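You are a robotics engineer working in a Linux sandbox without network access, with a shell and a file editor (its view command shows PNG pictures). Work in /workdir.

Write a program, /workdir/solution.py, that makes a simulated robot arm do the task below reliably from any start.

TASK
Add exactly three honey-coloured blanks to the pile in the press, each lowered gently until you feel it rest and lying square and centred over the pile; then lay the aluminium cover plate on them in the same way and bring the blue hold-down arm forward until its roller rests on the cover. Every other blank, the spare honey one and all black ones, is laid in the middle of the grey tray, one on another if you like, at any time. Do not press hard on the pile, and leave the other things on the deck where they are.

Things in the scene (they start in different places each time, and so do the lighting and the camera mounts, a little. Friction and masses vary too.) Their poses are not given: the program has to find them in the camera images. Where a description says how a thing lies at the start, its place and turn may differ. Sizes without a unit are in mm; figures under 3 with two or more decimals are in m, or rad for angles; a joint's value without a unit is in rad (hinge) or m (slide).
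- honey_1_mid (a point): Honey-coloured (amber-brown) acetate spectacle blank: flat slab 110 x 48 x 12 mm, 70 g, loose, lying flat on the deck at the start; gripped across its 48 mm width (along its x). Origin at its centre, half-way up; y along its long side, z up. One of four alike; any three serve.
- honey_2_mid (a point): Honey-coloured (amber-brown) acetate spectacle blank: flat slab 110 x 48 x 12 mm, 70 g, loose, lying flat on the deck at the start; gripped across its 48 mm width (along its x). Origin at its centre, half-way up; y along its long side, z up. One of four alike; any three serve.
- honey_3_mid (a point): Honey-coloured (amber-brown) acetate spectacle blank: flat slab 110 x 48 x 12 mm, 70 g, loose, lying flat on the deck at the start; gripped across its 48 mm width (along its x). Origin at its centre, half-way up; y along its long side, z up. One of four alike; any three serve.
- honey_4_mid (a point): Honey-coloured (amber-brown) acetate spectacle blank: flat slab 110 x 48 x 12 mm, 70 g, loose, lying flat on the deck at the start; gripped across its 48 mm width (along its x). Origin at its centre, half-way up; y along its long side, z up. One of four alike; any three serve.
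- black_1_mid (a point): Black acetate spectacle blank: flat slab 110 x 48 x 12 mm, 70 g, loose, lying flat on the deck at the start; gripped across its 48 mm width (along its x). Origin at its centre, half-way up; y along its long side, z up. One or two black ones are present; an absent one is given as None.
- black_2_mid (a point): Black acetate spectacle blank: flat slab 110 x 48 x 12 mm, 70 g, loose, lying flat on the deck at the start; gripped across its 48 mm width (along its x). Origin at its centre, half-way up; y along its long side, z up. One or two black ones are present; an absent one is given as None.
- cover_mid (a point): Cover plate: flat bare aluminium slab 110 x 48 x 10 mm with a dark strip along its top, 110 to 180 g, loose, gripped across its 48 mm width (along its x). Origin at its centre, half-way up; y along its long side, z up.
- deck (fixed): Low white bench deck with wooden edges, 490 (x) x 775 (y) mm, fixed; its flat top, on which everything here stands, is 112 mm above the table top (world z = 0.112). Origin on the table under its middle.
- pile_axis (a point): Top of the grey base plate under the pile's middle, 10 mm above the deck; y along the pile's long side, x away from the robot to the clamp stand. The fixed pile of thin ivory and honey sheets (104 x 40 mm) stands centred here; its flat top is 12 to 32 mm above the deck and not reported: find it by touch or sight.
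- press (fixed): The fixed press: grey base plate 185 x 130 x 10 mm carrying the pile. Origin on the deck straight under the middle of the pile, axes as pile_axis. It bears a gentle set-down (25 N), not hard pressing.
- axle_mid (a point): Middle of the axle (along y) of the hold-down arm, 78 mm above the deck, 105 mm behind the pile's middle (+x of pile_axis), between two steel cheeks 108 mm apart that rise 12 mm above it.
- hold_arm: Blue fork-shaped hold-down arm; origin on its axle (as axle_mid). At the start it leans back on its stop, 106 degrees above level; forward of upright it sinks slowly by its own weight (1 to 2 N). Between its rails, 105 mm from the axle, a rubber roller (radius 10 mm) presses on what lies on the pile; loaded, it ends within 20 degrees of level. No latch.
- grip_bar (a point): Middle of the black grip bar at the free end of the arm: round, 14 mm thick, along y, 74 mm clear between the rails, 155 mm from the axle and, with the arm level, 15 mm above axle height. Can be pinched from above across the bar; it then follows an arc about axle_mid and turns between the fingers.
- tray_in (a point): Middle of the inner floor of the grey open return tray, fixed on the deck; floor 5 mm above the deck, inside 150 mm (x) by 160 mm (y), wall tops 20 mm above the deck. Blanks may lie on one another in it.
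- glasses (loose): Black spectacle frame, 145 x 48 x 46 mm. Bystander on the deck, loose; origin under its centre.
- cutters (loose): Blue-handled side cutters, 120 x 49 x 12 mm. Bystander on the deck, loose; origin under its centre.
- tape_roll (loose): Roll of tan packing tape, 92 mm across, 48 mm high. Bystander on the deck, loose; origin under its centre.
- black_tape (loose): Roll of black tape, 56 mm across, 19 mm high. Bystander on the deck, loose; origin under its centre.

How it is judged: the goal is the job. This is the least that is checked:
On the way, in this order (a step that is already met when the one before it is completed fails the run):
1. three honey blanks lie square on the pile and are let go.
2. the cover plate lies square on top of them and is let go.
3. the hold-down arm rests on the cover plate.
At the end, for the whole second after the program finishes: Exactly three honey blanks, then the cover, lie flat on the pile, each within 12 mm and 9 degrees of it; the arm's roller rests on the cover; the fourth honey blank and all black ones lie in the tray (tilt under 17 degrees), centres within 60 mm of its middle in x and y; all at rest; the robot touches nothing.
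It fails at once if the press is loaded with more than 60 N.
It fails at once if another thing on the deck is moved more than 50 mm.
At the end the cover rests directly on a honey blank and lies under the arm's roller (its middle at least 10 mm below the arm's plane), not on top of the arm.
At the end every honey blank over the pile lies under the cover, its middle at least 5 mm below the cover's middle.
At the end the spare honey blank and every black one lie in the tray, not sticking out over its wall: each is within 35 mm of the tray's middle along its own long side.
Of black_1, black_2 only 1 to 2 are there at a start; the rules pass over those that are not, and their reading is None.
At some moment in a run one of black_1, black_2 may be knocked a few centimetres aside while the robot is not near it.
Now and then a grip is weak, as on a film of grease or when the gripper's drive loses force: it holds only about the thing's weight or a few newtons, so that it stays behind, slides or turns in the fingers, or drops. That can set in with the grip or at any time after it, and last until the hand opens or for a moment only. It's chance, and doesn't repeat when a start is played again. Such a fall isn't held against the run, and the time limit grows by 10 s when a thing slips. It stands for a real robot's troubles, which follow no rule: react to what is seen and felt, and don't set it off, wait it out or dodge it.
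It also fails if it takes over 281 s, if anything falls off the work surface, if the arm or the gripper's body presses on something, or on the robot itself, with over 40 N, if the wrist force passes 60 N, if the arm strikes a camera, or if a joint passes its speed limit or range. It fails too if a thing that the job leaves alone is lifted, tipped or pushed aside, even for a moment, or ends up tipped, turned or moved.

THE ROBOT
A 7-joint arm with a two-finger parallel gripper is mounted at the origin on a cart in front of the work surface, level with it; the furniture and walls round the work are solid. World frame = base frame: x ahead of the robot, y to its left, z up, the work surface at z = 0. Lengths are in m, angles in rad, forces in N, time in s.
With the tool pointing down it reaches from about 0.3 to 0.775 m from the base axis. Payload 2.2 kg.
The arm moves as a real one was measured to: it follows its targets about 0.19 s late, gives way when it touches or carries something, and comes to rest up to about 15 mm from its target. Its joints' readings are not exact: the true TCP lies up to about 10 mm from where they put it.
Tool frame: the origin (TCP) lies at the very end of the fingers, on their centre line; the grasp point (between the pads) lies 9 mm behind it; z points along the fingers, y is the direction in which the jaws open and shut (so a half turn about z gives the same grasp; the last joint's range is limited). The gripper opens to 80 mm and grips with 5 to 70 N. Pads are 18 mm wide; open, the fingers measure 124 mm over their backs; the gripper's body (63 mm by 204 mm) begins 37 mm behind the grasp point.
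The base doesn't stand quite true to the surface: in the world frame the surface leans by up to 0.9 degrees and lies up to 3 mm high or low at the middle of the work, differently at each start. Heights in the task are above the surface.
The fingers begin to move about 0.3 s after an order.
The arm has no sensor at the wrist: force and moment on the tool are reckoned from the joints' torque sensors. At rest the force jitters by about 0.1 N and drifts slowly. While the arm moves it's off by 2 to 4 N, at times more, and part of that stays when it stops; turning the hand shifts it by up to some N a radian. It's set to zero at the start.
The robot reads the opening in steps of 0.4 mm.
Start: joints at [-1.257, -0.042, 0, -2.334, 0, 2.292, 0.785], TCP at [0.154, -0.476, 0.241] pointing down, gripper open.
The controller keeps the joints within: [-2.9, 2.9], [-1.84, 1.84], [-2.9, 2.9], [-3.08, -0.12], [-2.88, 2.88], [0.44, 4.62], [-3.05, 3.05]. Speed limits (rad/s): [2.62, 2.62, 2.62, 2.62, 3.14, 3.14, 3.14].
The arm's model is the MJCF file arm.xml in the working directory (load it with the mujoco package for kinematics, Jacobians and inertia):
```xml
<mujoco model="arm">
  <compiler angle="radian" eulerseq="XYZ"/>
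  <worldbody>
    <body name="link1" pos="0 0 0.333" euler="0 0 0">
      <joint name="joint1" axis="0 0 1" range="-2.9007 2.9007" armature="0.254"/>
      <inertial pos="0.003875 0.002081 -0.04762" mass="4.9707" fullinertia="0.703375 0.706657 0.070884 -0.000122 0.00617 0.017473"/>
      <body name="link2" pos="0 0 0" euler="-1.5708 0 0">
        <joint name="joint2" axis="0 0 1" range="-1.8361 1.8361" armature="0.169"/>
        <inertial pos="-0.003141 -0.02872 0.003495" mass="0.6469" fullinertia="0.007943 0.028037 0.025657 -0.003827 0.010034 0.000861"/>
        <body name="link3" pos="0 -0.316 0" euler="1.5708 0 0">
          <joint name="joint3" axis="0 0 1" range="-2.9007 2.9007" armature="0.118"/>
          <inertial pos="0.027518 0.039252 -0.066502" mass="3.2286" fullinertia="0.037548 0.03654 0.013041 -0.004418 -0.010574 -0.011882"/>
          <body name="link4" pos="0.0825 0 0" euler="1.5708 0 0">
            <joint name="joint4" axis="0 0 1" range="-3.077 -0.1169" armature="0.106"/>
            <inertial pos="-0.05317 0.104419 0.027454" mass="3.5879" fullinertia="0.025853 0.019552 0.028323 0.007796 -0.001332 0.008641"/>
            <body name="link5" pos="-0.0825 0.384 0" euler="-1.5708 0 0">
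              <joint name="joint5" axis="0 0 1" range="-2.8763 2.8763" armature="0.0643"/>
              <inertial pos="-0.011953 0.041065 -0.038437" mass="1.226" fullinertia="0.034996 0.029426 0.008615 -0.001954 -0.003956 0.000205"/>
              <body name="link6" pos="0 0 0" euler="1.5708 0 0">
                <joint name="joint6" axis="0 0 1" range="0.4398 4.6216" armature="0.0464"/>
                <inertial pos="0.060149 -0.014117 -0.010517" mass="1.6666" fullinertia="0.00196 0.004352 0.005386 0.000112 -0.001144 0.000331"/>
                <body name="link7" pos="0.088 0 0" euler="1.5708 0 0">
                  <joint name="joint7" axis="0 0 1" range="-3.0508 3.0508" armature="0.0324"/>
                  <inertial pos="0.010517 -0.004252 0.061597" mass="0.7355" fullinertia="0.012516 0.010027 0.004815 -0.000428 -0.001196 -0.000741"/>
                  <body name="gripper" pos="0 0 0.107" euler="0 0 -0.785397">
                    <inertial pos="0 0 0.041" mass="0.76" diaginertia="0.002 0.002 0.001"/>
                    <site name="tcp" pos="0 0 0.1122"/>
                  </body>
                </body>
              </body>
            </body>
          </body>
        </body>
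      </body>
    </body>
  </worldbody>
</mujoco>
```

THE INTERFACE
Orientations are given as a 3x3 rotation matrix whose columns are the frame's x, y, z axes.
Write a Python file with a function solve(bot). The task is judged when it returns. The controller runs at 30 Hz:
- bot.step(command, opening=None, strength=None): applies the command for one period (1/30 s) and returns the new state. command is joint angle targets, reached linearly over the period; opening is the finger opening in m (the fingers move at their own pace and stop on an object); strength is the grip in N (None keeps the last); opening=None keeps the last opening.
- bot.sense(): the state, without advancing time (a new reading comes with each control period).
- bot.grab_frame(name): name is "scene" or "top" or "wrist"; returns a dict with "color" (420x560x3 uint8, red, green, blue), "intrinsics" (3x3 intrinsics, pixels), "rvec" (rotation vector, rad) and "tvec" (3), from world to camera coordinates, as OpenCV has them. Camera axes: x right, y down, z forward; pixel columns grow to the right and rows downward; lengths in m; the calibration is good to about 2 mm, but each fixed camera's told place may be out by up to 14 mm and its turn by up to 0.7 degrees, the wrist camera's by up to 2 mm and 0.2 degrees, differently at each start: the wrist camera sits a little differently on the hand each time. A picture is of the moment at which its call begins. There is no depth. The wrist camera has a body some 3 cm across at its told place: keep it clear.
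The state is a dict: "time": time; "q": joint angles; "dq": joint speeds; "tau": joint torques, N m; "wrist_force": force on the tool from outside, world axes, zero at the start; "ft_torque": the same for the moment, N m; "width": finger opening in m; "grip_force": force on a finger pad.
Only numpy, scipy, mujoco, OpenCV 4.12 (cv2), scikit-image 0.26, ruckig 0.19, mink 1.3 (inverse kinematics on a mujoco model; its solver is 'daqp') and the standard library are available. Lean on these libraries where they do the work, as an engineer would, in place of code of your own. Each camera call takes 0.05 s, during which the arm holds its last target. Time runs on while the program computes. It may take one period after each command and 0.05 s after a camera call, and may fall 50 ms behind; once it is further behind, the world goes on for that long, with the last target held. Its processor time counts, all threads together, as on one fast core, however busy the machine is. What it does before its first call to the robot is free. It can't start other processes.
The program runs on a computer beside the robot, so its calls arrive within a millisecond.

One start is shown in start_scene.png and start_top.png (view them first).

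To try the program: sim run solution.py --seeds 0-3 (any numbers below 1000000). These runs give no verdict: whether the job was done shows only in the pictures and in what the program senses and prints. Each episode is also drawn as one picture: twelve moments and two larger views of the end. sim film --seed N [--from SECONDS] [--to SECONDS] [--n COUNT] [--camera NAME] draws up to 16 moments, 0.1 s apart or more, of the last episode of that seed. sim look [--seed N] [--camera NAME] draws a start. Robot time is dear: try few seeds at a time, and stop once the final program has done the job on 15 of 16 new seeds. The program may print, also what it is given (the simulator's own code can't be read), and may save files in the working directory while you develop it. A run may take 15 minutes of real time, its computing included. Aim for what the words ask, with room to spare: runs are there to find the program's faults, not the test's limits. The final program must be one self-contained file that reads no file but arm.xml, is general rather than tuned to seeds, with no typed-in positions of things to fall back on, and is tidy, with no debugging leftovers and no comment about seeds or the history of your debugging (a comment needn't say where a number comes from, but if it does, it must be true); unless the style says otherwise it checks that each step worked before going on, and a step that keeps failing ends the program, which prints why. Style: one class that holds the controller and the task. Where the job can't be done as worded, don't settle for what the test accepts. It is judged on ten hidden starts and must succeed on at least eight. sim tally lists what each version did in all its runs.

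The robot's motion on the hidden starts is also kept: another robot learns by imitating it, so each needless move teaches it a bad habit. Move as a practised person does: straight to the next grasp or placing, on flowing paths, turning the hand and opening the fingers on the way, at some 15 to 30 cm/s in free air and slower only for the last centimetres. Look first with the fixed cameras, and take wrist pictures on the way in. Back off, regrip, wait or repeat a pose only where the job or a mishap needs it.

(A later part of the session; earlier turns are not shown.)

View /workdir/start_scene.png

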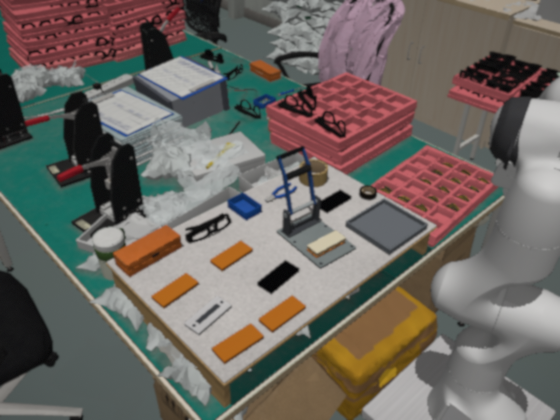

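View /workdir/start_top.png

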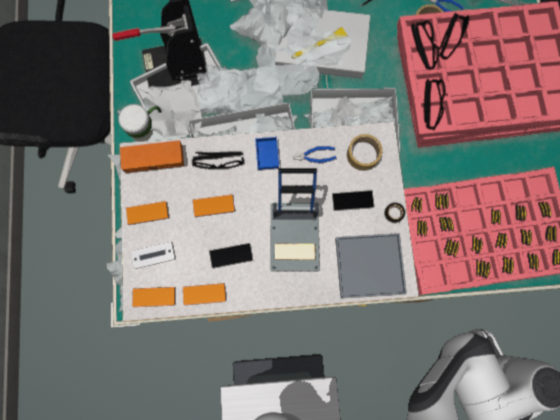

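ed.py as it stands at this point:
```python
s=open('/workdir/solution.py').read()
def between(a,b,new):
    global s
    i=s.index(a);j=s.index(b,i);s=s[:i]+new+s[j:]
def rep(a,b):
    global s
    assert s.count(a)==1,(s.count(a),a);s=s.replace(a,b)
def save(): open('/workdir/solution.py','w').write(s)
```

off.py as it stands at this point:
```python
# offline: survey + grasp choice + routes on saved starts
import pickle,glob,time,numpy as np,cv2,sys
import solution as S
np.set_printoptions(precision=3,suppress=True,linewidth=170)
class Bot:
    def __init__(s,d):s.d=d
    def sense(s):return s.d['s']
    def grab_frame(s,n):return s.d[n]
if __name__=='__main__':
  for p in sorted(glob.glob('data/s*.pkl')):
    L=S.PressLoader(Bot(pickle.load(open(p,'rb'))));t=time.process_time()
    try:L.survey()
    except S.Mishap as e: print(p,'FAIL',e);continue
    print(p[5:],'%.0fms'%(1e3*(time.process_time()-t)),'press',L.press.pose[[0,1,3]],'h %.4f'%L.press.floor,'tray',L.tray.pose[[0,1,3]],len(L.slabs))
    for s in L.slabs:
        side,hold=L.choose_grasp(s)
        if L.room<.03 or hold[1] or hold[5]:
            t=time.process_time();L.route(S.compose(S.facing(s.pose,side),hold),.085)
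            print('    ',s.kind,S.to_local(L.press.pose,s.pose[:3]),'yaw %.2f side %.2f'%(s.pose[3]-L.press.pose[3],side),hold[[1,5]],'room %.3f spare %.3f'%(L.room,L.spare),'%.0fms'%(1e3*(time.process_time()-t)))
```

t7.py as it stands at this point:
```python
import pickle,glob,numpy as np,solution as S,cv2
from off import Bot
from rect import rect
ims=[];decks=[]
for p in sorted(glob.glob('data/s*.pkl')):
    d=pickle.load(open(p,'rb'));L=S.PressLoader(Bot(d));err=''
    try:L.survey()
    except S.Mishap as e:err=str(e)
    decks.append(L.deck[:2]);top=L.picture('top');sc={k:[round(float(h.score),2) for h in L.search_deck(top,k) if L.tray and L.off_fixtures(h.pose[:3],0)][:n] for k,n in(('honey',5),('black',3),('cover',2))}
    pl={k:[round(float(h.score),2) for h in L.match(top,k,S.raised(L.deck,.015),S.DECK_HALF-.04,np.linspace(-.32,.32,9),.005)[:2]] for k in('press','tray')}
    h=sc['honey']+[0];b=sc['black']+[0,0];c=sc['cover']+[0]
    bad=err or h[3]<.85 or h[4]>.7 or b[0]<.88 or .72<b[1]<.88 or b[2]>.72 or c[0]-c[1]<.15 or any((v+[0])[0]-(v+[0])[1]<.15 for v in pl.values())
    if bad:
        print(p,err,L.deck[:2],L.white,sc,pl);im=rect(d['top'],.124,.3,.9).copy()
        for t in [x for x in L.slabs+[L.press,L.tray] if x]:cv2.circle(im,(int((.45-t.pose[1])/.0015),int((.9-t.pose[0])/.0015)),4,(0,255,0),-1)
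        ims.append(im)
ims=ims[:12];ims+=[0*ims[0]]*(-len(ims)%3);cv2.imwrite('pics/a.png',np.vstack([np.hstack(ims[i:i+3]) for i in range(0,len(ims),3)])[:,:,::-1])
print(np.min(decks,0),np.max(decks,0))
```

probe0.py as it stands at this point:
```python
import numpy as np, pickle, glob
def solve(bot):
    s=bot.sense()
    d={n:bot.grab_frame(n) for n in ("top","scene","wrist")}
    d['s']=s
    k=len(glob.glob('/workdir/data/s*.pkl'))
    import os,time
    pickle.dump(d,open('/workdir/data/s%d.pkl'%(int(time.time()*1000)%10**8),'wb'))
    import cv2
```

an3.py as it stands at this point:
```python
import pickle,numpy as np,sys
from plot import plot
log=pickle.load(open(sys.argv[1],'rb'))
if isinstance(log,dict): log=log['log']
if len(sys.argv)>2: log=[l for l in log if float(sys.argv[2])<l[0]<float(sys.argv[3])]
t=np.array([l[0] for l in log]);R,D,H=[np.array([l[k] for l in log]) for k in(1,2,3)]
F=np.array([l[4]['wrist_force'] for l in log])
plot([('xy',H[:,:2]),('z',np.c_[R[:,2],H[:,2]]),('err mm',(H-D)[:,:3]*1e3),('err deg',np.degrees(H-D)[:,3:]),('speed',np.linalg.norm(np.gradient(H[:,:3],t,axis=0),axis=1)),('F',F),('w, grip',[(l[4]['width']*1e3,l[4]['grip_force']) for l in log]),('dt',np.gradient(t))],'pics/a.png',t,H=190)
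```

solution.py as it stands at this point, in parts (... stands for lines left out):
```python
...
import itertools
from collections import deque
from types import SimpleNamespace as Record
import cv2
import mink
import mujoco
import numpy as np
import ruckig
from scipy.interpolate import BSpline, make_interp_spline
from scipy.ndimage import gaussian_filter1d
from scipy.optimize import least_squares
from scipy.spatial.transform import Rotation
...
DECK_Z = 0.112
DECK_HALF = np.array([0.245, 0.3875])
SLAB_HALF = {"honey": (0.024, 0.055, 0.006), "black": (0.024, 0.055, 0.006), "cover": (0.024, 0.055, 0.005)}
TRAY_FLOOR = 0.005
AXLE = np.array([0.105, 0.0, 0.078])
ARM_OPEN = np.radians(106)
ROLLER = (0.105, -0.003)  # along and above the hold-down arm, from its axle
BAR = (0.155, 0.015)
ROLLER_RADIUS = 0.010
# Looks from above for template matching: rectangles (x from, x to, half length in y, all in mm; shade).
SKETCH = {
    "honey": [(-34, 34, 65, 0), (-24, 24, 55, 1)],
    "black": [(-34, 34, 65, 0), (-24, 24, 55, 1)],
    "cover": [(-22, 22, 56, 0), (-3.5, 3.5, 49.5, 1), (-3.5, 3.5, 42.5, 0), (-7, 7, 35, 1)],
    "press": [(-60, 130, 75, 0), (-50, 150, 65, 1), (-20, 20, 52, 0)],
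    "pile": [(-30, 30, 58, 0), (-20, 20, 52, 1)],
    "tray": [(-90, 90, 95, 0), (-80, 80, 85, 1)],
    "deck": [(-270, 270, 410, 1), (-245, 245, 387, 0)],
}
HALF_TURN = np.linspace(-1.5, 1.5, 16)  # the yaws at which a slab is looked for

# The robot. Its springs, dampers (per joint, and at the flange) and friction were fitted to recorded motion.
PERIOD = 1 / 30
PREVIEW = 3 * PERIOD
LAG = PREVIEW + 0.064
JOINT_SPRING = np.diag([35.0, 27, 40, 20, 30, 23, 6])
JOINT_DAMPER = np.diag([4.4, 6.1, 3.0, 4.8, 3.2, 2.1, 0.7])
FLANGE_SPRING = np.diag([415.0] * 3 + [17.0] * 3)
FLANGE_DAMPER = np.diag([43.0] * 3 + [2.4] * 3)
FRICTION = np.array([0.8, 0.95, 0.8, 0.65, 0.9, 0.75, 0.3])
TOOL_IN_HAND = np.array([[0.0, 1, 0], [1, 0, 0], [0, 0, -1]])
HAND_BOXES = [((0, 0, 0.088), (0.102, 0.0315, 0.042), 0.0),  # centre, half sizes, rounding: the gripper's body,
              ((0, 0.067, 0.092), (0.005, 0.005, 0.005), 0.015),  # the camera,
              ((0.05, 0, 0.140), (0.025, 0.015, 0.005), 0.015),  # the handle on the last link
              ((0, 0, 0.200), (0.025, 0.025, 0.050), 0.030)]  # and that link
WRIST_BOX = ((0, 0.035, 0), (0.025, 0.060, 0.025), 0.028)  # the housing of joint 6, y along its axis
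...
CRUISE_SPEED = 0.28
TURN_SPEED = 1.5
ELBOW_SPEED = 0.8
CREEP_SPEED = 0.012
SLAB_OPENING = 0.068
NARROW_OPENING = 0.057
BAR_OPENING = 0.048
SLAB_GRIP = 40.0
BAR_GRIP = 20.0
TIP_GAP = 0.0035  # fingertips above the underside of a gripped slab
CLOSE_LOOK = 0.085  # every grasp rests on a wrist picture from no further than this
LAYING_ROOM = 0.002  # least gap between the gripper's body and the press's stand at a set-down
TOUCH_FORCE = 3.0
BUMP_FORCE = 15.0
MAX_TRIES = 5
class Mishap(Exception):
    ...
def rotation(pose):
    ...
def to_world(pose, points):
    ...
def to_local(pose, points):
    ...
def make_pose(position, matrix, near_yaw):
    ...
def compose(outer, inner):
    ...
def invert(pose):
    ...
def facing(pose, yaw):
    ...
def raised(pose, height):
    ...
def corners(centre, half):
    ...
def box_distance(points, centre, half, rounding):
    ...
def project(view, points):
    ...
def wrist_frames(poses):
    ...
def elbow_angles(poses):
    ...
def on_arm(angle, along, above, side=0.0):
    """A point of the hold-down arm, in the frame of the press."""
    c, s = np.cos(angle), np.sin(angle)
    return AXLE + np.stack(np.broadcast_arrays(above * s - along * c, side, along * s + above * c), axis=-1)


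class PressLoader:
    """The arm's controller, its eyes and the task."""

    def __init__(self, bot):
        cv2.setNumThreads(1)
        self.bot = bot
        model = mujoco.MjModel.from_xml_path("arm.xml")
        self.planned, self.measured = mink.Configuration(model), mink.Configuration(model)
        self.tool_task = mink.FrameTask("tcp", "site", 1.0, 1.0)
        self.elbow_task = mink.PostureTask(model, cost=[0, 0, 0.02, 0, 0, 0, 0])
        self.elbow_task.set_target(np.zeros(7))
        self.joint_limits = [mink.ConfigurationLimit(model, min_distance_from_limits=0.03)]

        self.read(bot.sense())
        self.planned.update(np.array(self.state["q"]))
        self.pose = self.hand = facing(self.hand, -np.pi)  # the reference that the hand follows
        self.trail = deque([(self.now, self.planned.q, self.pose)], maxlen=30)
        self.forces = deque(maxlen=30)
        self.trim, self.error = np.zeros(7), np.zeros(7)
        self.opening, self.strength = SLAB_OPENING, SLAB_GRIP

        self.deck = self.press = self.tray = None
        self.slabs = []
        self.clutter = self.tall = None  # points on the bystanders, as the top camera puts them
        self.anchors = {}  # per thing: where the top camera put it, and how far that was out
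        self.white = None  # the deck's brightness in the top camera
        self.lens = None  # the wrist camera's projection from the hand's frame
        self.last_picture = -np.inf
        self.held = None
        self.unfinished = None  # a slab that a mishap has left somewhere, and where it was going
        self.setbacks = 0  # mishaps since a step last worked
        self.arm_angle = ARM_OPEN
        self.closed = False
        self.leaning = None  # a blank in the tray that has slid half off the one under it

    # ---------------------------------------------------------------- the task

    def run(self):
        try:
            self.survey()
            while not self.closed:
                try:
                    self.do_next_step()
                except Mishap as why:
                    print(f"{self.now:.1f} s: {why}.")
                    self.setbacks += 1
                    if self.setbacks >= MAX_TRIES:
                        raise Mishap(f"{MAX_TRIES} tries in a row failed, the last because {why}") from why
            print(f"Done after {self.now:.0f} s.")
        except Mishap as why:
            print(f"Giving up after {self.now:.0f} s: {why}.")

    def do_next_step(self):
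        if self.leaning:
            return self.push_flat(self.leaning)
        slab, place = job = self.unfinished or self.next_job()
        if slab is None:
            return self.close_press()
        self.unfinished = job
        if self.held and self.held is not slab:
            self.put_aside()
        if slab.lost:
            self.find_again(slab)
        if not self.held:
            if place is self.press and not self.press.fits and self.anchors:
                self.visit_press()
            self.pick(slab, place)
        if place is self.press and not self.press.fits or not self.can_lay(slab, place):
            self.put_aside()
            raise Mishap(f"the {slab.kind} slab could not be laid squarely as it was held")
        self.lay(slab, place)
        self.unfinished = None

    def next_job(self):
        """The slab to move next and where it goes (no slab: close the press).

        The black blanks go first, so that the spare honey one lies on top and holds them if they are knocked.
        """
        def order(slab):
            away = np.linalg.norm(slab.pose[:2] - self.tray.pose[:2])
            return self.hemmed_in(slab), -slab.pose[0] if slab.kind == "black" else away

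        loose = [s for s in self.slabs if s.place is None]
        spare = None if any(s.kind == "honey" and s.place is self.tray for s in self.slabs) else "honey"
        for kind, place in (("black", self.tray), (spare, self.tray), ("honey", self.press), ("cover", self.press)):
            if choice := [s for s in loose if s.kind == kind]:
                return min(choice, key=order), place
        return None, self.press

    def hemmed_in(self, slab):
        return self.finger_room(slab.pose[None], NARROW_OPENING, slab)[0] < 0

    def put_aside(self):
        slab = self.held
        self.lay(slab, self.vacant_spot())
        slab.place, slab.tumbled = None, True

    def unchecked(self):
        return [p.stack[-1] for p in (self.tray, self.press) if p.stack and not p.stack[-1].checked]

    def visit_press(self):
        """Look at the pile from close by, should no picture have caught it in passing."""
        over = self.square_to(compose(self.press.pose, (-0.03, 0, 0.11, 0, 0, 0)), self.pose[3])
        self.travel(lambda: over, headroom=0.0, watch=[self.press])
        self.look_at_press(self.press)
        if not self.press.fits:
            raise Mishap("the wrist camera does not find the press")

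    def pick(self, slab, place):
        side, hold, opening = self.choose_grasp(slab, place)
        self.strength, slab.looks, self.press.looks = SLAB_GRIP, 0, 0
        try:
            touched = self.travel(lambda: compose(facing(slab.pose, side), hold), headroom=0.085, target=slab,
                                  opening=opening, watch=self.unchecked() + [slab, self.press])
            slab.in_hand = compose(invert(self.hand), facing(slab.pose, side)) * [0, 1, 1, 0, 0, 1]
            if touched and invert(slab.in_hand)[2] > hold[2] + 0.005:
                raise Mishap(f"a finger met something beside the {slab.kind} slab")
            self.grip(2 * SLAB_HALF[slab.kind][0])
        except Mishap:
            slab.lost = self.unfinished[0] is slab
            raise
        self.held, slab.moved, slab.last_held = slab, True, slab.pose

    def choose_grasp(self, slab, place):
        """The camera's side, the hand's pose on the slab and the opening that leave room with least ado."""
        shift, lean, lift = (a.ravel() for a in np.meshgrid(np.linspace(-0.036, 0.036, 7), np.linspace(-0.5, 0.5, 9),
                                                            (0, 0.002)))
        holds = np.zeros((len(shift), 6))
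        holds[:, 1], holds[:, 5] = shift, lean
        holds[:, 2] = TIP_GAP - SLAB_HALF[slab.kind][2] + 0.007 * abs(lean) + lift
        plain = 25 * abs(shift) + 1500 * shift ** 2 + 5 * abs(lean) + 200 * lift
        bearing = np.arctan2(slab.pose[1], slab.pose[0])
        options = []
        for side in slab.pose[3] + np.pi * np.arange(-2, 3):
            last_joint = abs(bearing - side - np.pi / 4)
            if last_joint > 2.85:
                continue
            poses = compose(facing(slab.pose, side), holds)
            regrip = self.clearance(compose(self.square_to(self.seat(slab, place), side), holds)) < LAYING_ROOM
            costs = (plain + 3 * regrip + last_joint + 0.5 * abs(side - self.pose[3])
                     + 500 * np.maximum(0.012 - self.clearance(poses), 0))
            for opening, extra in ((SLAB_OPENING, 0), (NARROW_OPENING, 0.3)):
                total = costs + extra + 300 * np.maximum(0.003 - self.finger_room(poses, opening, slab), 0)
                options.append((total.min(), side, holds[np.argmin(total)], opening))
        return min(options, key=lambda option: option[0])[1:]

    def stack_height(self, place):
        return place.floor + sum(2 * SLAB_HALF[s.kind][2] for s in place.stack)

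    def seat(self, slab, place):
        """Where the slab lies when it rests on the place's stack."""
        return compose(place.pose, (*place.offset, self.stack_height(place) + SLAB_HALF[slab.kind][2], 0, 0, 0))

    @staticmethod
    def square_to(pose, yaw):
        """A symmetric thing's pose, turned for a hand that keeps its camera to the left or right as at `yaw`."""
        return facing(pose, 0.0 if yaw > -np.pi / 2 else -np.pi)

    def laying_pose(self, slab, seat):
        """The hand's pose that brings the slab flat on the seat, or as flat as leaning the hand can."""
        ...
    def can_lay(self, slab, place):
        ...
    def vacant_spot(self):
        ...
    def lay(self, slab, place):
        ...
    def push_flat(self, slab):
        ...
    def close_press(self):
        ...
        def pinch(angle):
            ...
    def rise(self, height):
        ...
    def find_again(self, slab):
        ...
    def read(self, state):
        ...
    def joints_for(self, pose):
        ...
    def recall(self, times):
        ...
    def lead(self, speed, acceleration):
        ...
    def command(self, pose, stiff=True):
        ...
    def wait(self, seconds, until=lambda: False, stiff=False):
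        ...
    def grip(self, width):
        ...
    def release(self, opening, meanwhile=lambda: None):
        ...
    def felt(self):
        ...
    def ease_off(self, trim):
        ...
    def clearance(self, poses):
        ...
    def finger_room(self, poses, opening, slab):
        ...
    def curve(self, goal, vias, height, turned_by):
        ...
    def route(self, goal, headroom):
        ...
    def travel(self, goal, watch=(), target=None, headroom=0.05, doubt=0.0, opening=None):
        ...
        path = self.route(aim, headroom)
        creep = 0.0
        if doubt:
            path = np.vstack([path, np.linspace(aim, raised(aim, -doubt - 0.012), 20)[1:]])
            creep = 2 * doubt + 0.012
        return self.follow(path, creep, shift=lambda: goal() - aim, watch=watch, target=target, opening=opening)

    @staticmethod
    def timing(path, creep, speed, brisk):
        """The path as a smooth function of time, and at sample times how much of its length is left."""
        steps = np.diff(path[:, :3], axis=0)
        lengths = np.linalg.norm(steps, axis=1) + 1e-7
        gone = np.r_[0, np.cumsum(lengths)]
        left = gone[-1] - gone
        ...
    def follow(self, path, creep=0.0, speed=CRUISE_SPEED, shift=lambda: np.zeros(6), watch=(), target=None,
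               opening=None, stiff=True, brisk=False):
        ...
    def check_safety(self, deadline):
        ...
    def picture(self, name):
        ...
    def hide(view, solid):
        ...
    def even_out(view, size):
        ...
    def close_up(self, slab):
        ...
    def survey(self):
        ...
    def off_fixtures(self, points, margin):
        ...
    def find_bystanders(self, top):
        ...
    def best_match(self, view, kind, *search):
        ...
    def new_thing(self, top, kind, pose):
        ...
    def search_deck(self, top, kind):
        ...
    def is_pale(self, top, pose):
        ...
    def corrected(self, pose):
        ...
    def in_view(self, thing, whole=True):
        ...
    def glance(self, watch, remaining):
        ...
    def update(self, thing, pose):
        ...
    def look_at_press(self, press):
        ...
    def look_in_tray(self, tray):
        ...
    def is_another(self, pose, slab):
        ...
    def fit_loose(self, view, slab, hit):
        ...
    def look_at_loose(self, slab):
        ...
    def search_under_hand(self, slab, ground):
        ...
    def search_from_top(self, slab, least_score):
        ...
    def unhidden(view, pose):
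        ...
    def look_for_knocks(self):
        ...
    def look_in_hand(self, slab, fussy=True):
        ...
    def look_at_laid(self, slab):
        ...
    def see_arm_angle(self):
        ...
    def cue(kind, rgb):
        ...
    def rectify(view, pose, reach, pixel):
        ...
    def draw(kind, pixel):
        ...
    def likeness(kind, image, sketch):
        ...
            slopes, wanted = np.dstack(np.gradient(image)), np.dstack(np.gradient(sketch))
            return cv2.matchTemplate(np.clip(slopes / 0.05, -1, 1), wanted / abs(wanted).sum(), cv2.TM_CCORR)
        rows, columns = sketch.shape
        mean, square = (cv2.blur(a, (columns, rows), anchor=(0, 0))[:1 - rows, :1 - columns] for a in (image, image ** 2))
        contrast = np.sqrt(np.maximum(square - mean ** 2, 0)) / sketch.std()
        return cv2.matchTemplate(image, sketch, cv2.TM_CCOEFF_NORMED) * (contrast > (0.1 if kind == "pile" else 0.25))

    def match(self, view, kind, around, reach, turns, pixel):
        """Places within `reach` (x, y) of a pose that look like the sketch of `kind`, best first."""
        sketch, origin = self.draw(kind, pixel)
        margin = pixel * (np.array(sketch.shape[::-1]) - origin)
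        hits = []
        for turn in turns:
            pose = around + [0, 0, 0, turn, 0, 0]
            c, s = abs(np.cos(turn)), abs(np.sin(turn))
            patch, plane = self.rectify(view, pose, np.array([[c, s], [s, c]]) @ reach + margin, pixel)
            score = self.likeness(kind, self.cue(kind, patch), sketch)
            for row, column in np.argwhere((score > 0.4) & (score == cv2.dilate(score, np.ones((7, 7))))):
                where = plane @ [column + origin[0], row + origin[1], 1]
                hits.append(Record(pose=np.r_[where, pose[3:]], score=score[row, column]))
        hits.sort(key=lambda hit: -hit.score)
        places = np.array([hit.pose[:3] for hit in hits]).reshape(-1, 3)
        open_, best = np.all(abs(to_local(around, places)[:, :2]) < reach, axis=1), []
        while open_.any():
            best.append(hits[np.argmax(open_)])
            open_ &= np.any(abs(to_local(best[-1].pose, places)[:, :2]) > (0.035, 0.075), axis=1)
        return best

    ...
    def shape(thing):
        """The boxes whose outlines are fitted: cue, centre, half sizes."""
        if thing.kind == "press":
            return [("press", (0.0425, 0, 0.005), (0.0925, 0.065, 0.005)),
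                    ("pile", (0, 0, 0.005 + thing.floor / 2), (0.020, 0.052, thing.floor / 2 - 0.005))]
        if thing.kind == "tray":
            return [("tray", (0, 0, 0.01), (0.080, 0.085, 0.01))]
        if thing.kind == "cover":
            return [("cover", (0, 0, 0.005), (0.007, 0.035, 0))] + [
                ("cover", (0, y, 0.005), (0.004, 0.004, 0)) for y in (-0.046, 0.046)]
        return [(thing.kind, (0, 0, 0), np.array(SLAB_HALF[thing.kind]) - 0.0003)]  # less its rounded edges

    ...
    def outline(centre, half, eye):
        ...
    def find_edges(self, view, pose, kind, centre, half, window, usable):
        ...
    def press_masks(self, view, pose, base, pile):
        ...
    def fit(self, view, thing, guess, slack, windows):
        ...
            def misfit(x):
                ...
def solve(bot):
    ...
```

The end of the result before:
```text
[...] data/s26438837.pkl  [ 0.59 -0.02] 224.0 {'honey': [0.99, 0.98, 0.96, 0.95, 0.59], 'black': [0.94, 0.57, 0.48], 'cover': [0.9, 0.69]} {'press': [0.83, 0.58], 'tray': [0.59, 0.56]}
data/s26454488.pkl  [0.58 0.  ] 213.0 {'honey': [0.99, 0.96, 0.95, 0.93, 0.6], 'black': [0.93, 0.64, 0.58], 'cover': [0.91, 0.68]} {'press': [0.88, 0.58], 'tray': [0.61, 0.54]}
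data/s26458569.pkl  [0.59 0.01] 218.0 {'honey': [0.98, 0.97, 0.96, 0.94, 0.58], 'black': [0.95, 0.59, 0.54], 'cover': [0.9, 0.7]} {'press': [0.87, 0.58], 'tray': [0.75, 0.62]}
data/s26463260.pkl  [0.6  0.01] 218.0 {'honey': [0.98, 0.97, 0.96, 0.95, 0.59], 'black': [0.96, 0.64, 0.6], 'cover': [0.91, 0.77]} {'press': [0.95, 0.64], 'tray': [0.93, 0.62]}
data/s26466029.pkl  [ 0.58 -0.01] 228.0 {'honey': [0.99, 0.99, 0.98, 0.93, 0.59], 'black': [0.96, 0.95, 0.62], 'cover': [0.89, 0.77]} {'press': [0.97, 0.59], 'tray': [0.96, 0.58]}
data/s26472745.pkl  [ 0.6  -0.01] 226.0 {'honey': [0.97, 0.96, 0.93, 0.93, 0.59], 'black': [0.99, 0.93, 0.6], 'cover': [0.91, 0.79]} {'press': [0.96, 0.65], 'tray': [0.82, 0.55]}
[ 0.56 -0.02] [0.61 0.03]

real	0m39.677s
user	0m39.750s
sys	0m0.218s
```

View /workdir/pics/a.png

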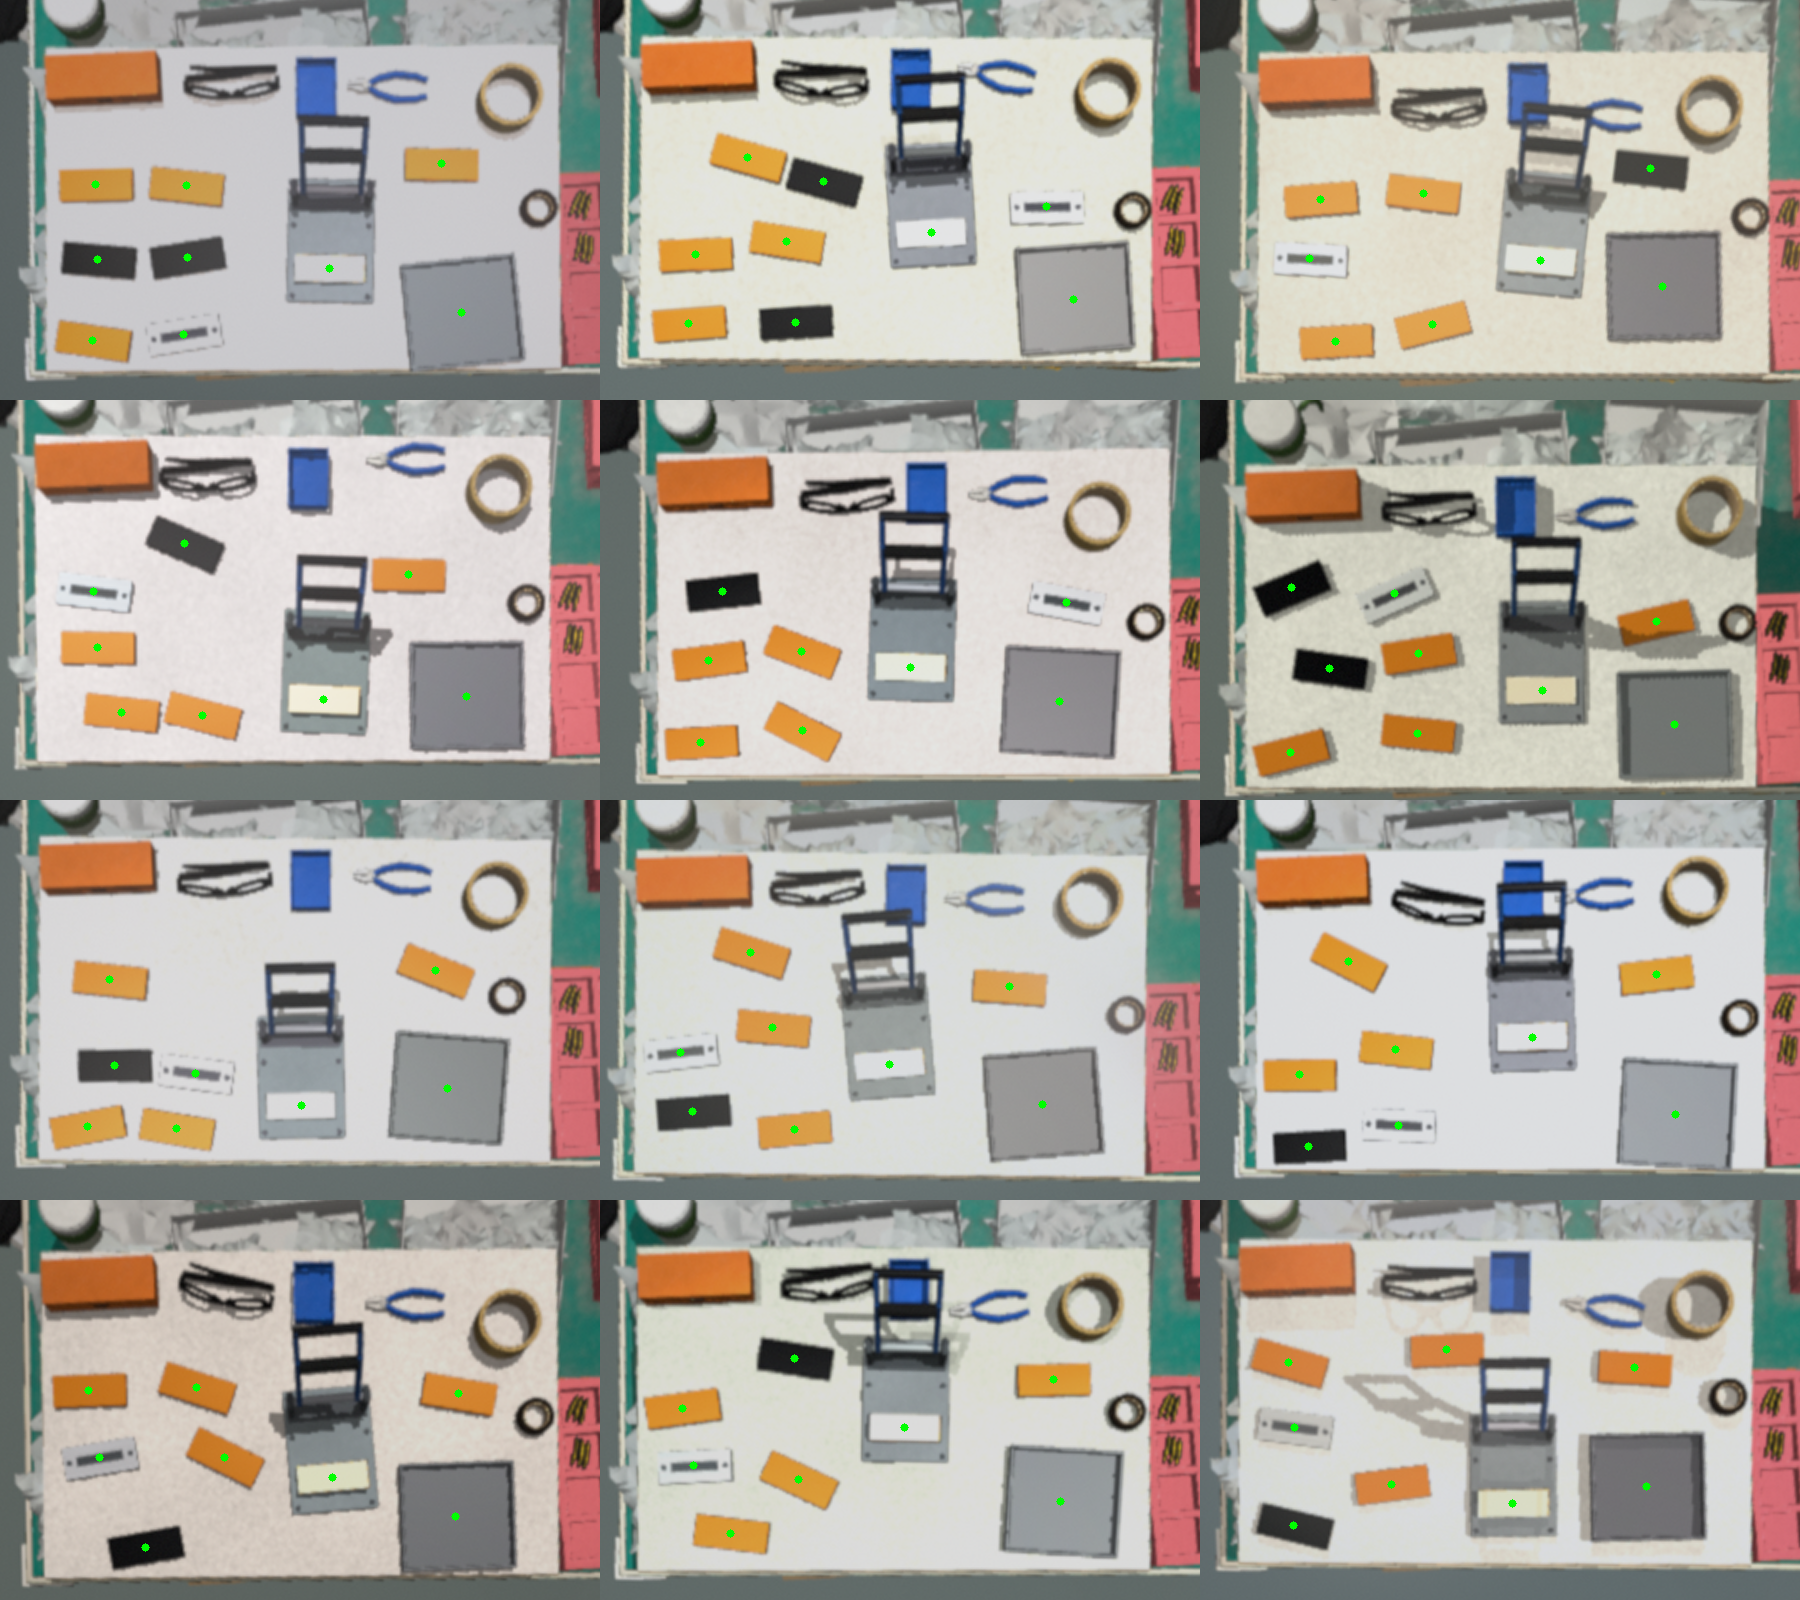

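```bash
cd /workdir; python - <<'E'
from ed import *
rep('(-80, 80, 85, 1)]','(-79, 79, 84, 1)]')
rep("(0.080, 0.085, 0.01))]","(0.078, 0.083, 0.01))]")
save()
E
cat > t8.py <<'E'
import pickle,glob,numpy as np,solution as S,cv2,time
from off import Bot
ims=[];T=[];tr=[]
for p in sorted(glob.glob('data/s*.pkl')):
    d=pickle.load(open(p,'rb'));L=S.PressLoader(Bot(d));t=time.process_time();L.survey();T.append(time.process_time()-t);top=L.picture('top')
    h=[h for h in L.search_deck(top,'cover') if L.off_fixtures(h.pose[:3],0)]
    g=L.match(top,'tray',S.raised(L.deck,.015),S.DECK_HALF-.04,np.linspace(-.32,.32,9),.005)
    o=[x for x in g[1:] if np.linalg.norm(x.pose[:2]-g[0].pose[:2])>.03]
    tr.append((round(float(g[0].score),2),round(float(o[0].score),2),(S.to_local(L.press.pose,o[0].pose[:3])[:2]).round(2)))
    o=[x for x in h[1:] if np.linalg.norm(x.pose[:2]-h[0].pose[:2])>.02]
    if o and h[0].score-o[0].score<.2:
        im=np.hstack([L.rectify(top,x.pose,(.05,.08),.0007)[0] for x in(h[0],o[0])]).copy();cv2.putText(im,'%.2f %.2f'%(h[0].score,o[0].score),(3,15),0,.5,(255,0,0),2);ims.append(im)
print(np.mean(T),sorted(tr,key=lambda x:x[0]-x[1])[:8]);ims+=[0*ims[0]]*(-len(ims)%6);cv2.imwrite('pics/a.png',np.vstack([np.hstack(ims[i:i+6]) for i in range(0,len(ims),6)])[:,:,::-1])
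E
python t8.py
```

View /workdir/pics/a.png

```text
Traceback (most recent call last):
  File "/workdir/t8.py", line 5, in <module>
    d=pickle.load(open(p,'rb'));L=S.PressLoader(Bot(d));t=time.process_time();L.survey();T.append(time.process_time()-t);top=L.picture('top')
                                                                              ~~~~~~~~^^
  File "/workdir/solution.py", line 758, in survey
    raise Mishap(f"the top camera shows {len(found)} {kind} slabs")
solution.Mishap: the top camera shows 3 honey slabs
```

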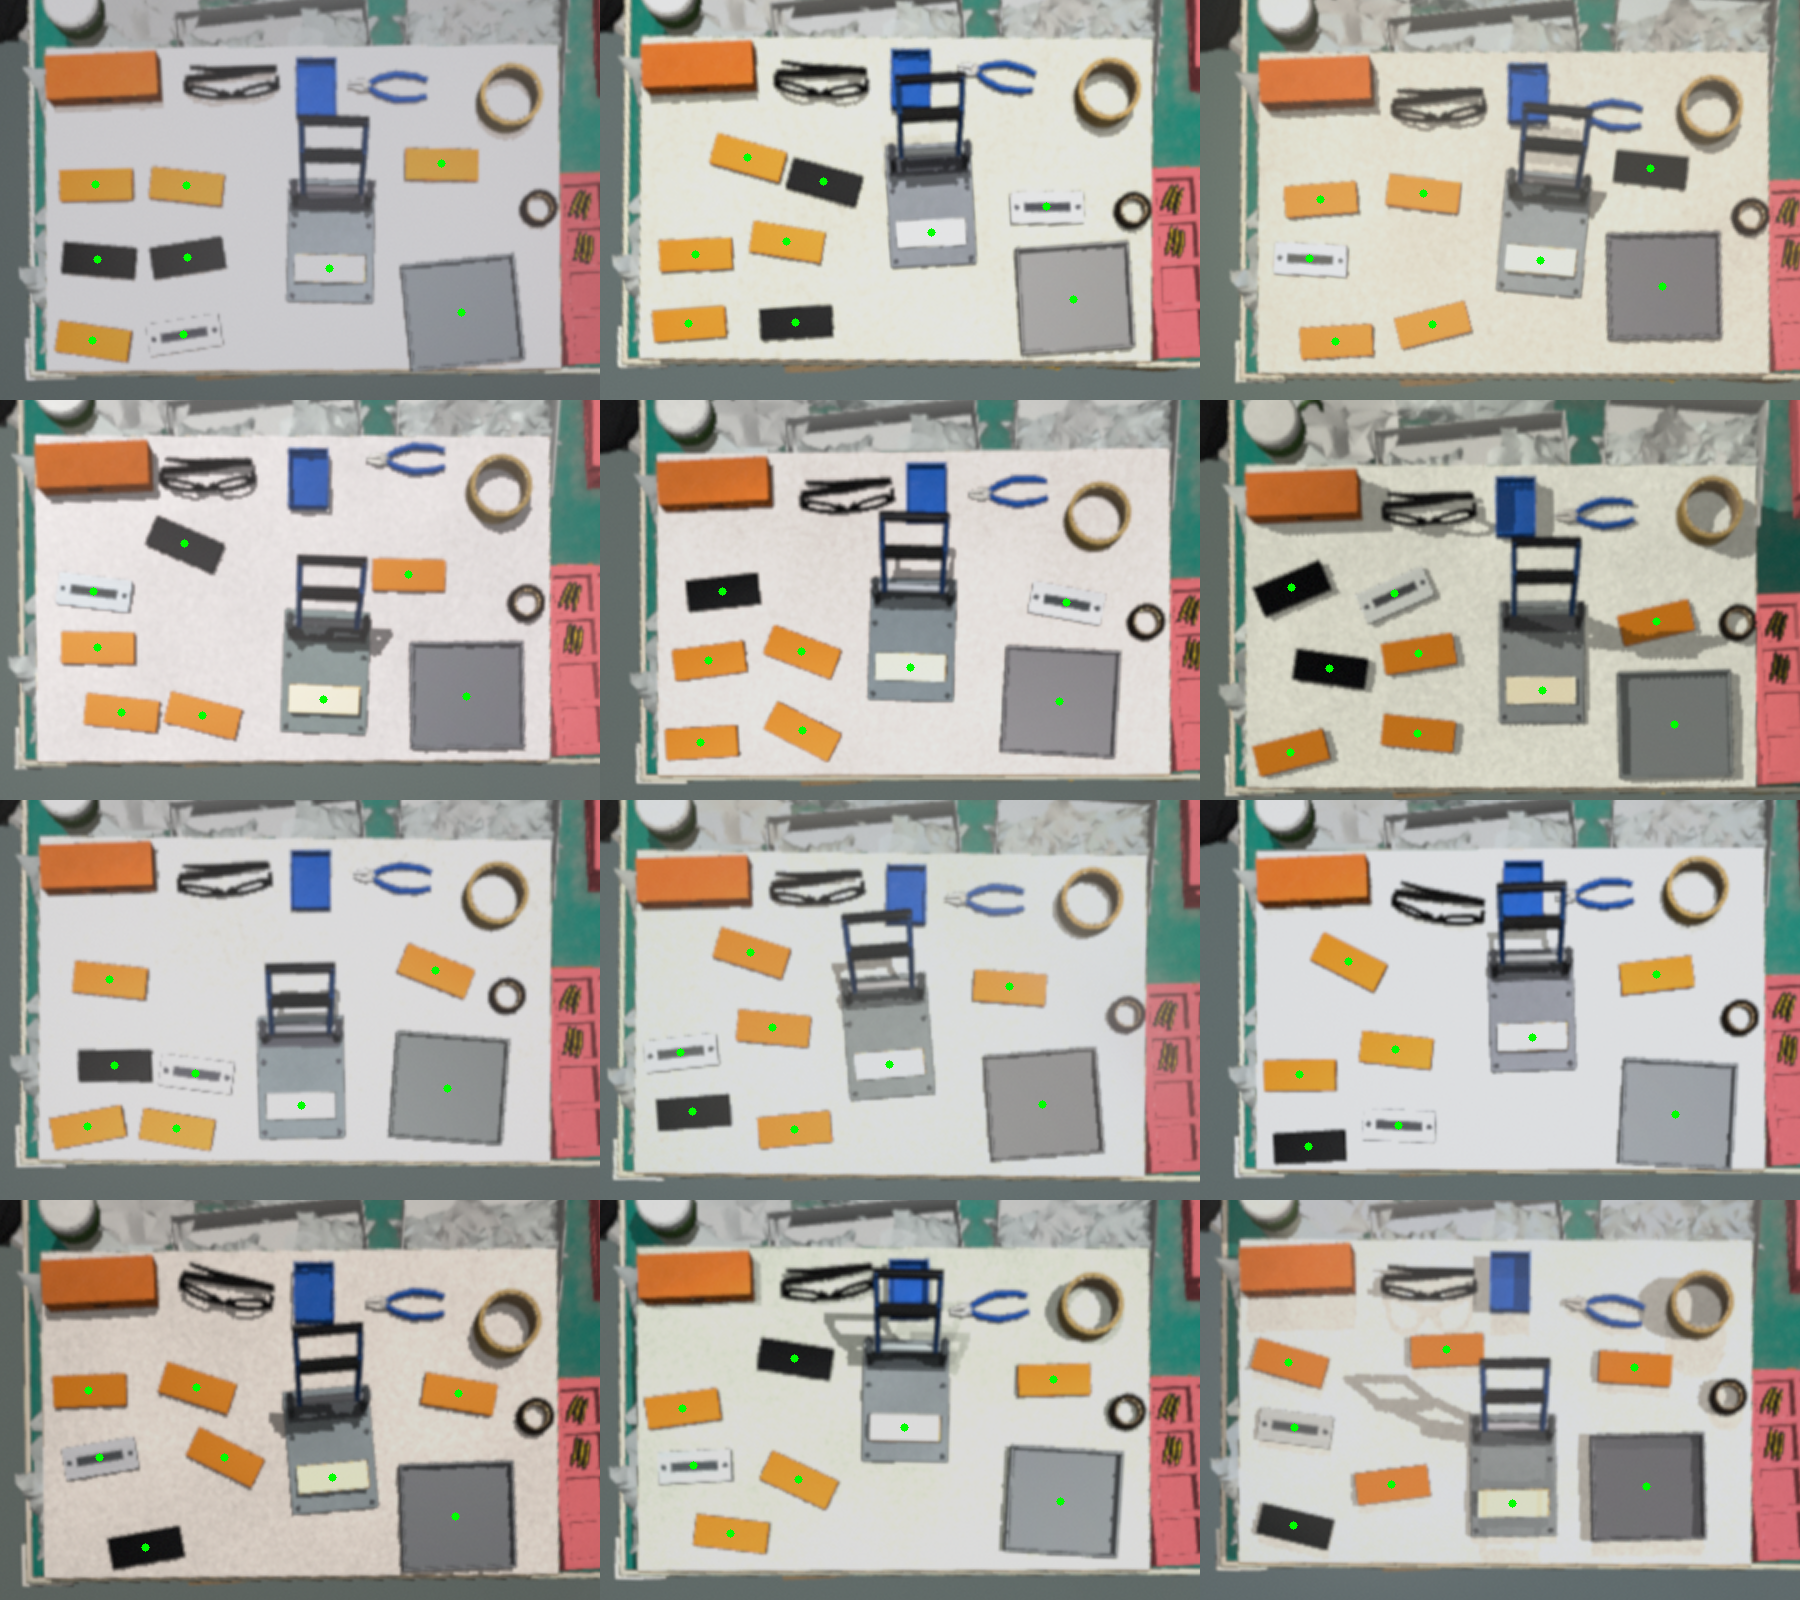

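```bash
cd /workdir; python - <<'E'
from ed import *
rep('(-79, 79, 84, 1)]','(-80, 80, 85, 1)]')
between("    @staticmethod\n    def likeness","    def match(self",'''    def likeness(self, kind, patch, sketch):
        """Slabs are compared by their shades. Large things lie partly in shadow: their edges and greyness count."""
        def mean(a):
            return cv2.blur(a, sketch.shape[::-1], anchor=(0, 0))[:1 - sketch.shape[0], :1 - sketch.shape[1]]

        def slopes(a):
            down, right = np.gradient(a)
            return np.maximum(np.dstack([down, -down, right, -right]), 0)

        image = self.cue(kind, patch)
        if kind in ("deck", "press", "tray"):
            edges, wanted = np.clip(slopes(image) / 0.04 - 0.3, 0, 1), slopes(sketch)
            coloured = np.float32(cv2.cvtColor(patch, cv2.COLOR_RGB2HSV)[..., 1] > 90)
            return cv2.matchTemplate(edges, wanted / wanted.sum(), cv2.TM_CCORR) - mean(coloured) * (kind != "deck")
        contrast = np.sqrt(np.maximum(mean(image ** 2) - mean(image) ** 2, 0)) / sketch.std()
        return cv2.matchTemplate(image, sketch, cv2.TM_CCOEFF_NORMED) * (contrast > (0.1 if kind == "pile" else 0.25))

''')
rep("self.likeness(kind, self.cue(kind, patch), sketch)","self.likeness(kind, patch, sketch)")
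save()
E
sed -i 's/^    tr.append((round(float(g\[0\]/    if o: tr.append((round(float(g[0]/' t8.py; python t8.py; cp pics/a.png pics/b.png; python t7.py | cut -c1-260
```

View /workdir/pics/b.png

```text
0.4617641178867923 [(0.73, 0.56, array([0.03, 0.02])), (0.75, 0.58, array([ 0.03, -0.02])), (0.79, 0.61, array([0.03, 0.02])), (0.75, 0.54, array([ 0.03, -0.02])), (0.8, 0.54, array([0.03, 0.02])), (0.83, 0.57, array([ 0.03, -0.02])), (0.79, 0.52, array([0.03, 0.02])), (0.85, 0.58, array([0.17, 0.03]))]
data/s26407192.pkl  [ 0.58 -0.02] 224.0 {'honey': [0.99, 0.98, 0.98, 0.97, 0.61], 'black': [0.98, 0.6, 0.52], 'cover': [0.9, 0.78]} {'press': [0.84, 0.54], 'tray': [0.89, 0.54]}
data/s26407202.pkl  [0.61 0.01] 230.0 {'honey': [0.98, 0.96, 0.96, 0.95, 0.59], 'black': [0.93, 0.58, 0.56], 'cover': [0.91, 0.77]} {'press': [0.87, 0.55], 'tray': [0.89, 0.57]}
data/s26422731.pkl  [0.56 0.  ] 210.0 {'honey': [0.99, 0.94, 0.94, 0.94, 0.6], 'black': [0.95, 0.93, 0.68], 'cover': [0.89, 0.81]} {'press': [0.91, 0.57], 'tray': [0.93, 0.58]}
data/s26427582.pkl  [0.6  0.01] 218.0 {'honey': [0.97, 0.96, 0.95, 0.94, 0.59], 'black': [0.94, 0.59, 0.57], 'cover': [0.91, 0.77]} {'press': [0.87, 0.6], 'tray': [0.87, 0.54]}
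data/s26433303.pkl  [0.58 0.01] 219.0 {'honey': [0.99, 0.98, 0.98, 0.98, 0.59], 'black': [0.95, 0.6, 0.58], 'cover': [0.9, 0.77]} {'press': [0.89, 0.61], 'tray': [0.87, 0.56]}
data/s26463260.pkl  [0.6  0.01] 218.0 {'honey': [0.98, 0.97, 0.96, 0.95, 0.59], 'black': [0.96, 0.64, 0.6], 'cover': [0.91, 0.77]} {'press': [0.95, 0.63], 'tray': [0.94, 0.62]}
data/s26466029.pkl  [ 0.58 -0.01] 228.0 {'honey': [0.99, 0.99, 0.98, 0.93, 0.59], 'black': [0.96, 0.95, 0.62], 'cover': [0.89, 0.77]} {'press': [0.96, 0.6], 'tray': [0.96, 0.59]}
data/s26472745.pkl  [ 0.6  -0.01] 226.0 {'honey': [0.97, 0.96, 0.93, 0.93, 0.59], 'black': [0.99, 0.93, 0.6], 'cover': [0.91, 0.79]} {'press': [0.94, 0.63], 'tray': [0.88, 0.57]}
[ 0.56 -0.02] [0.61 0.03]
```

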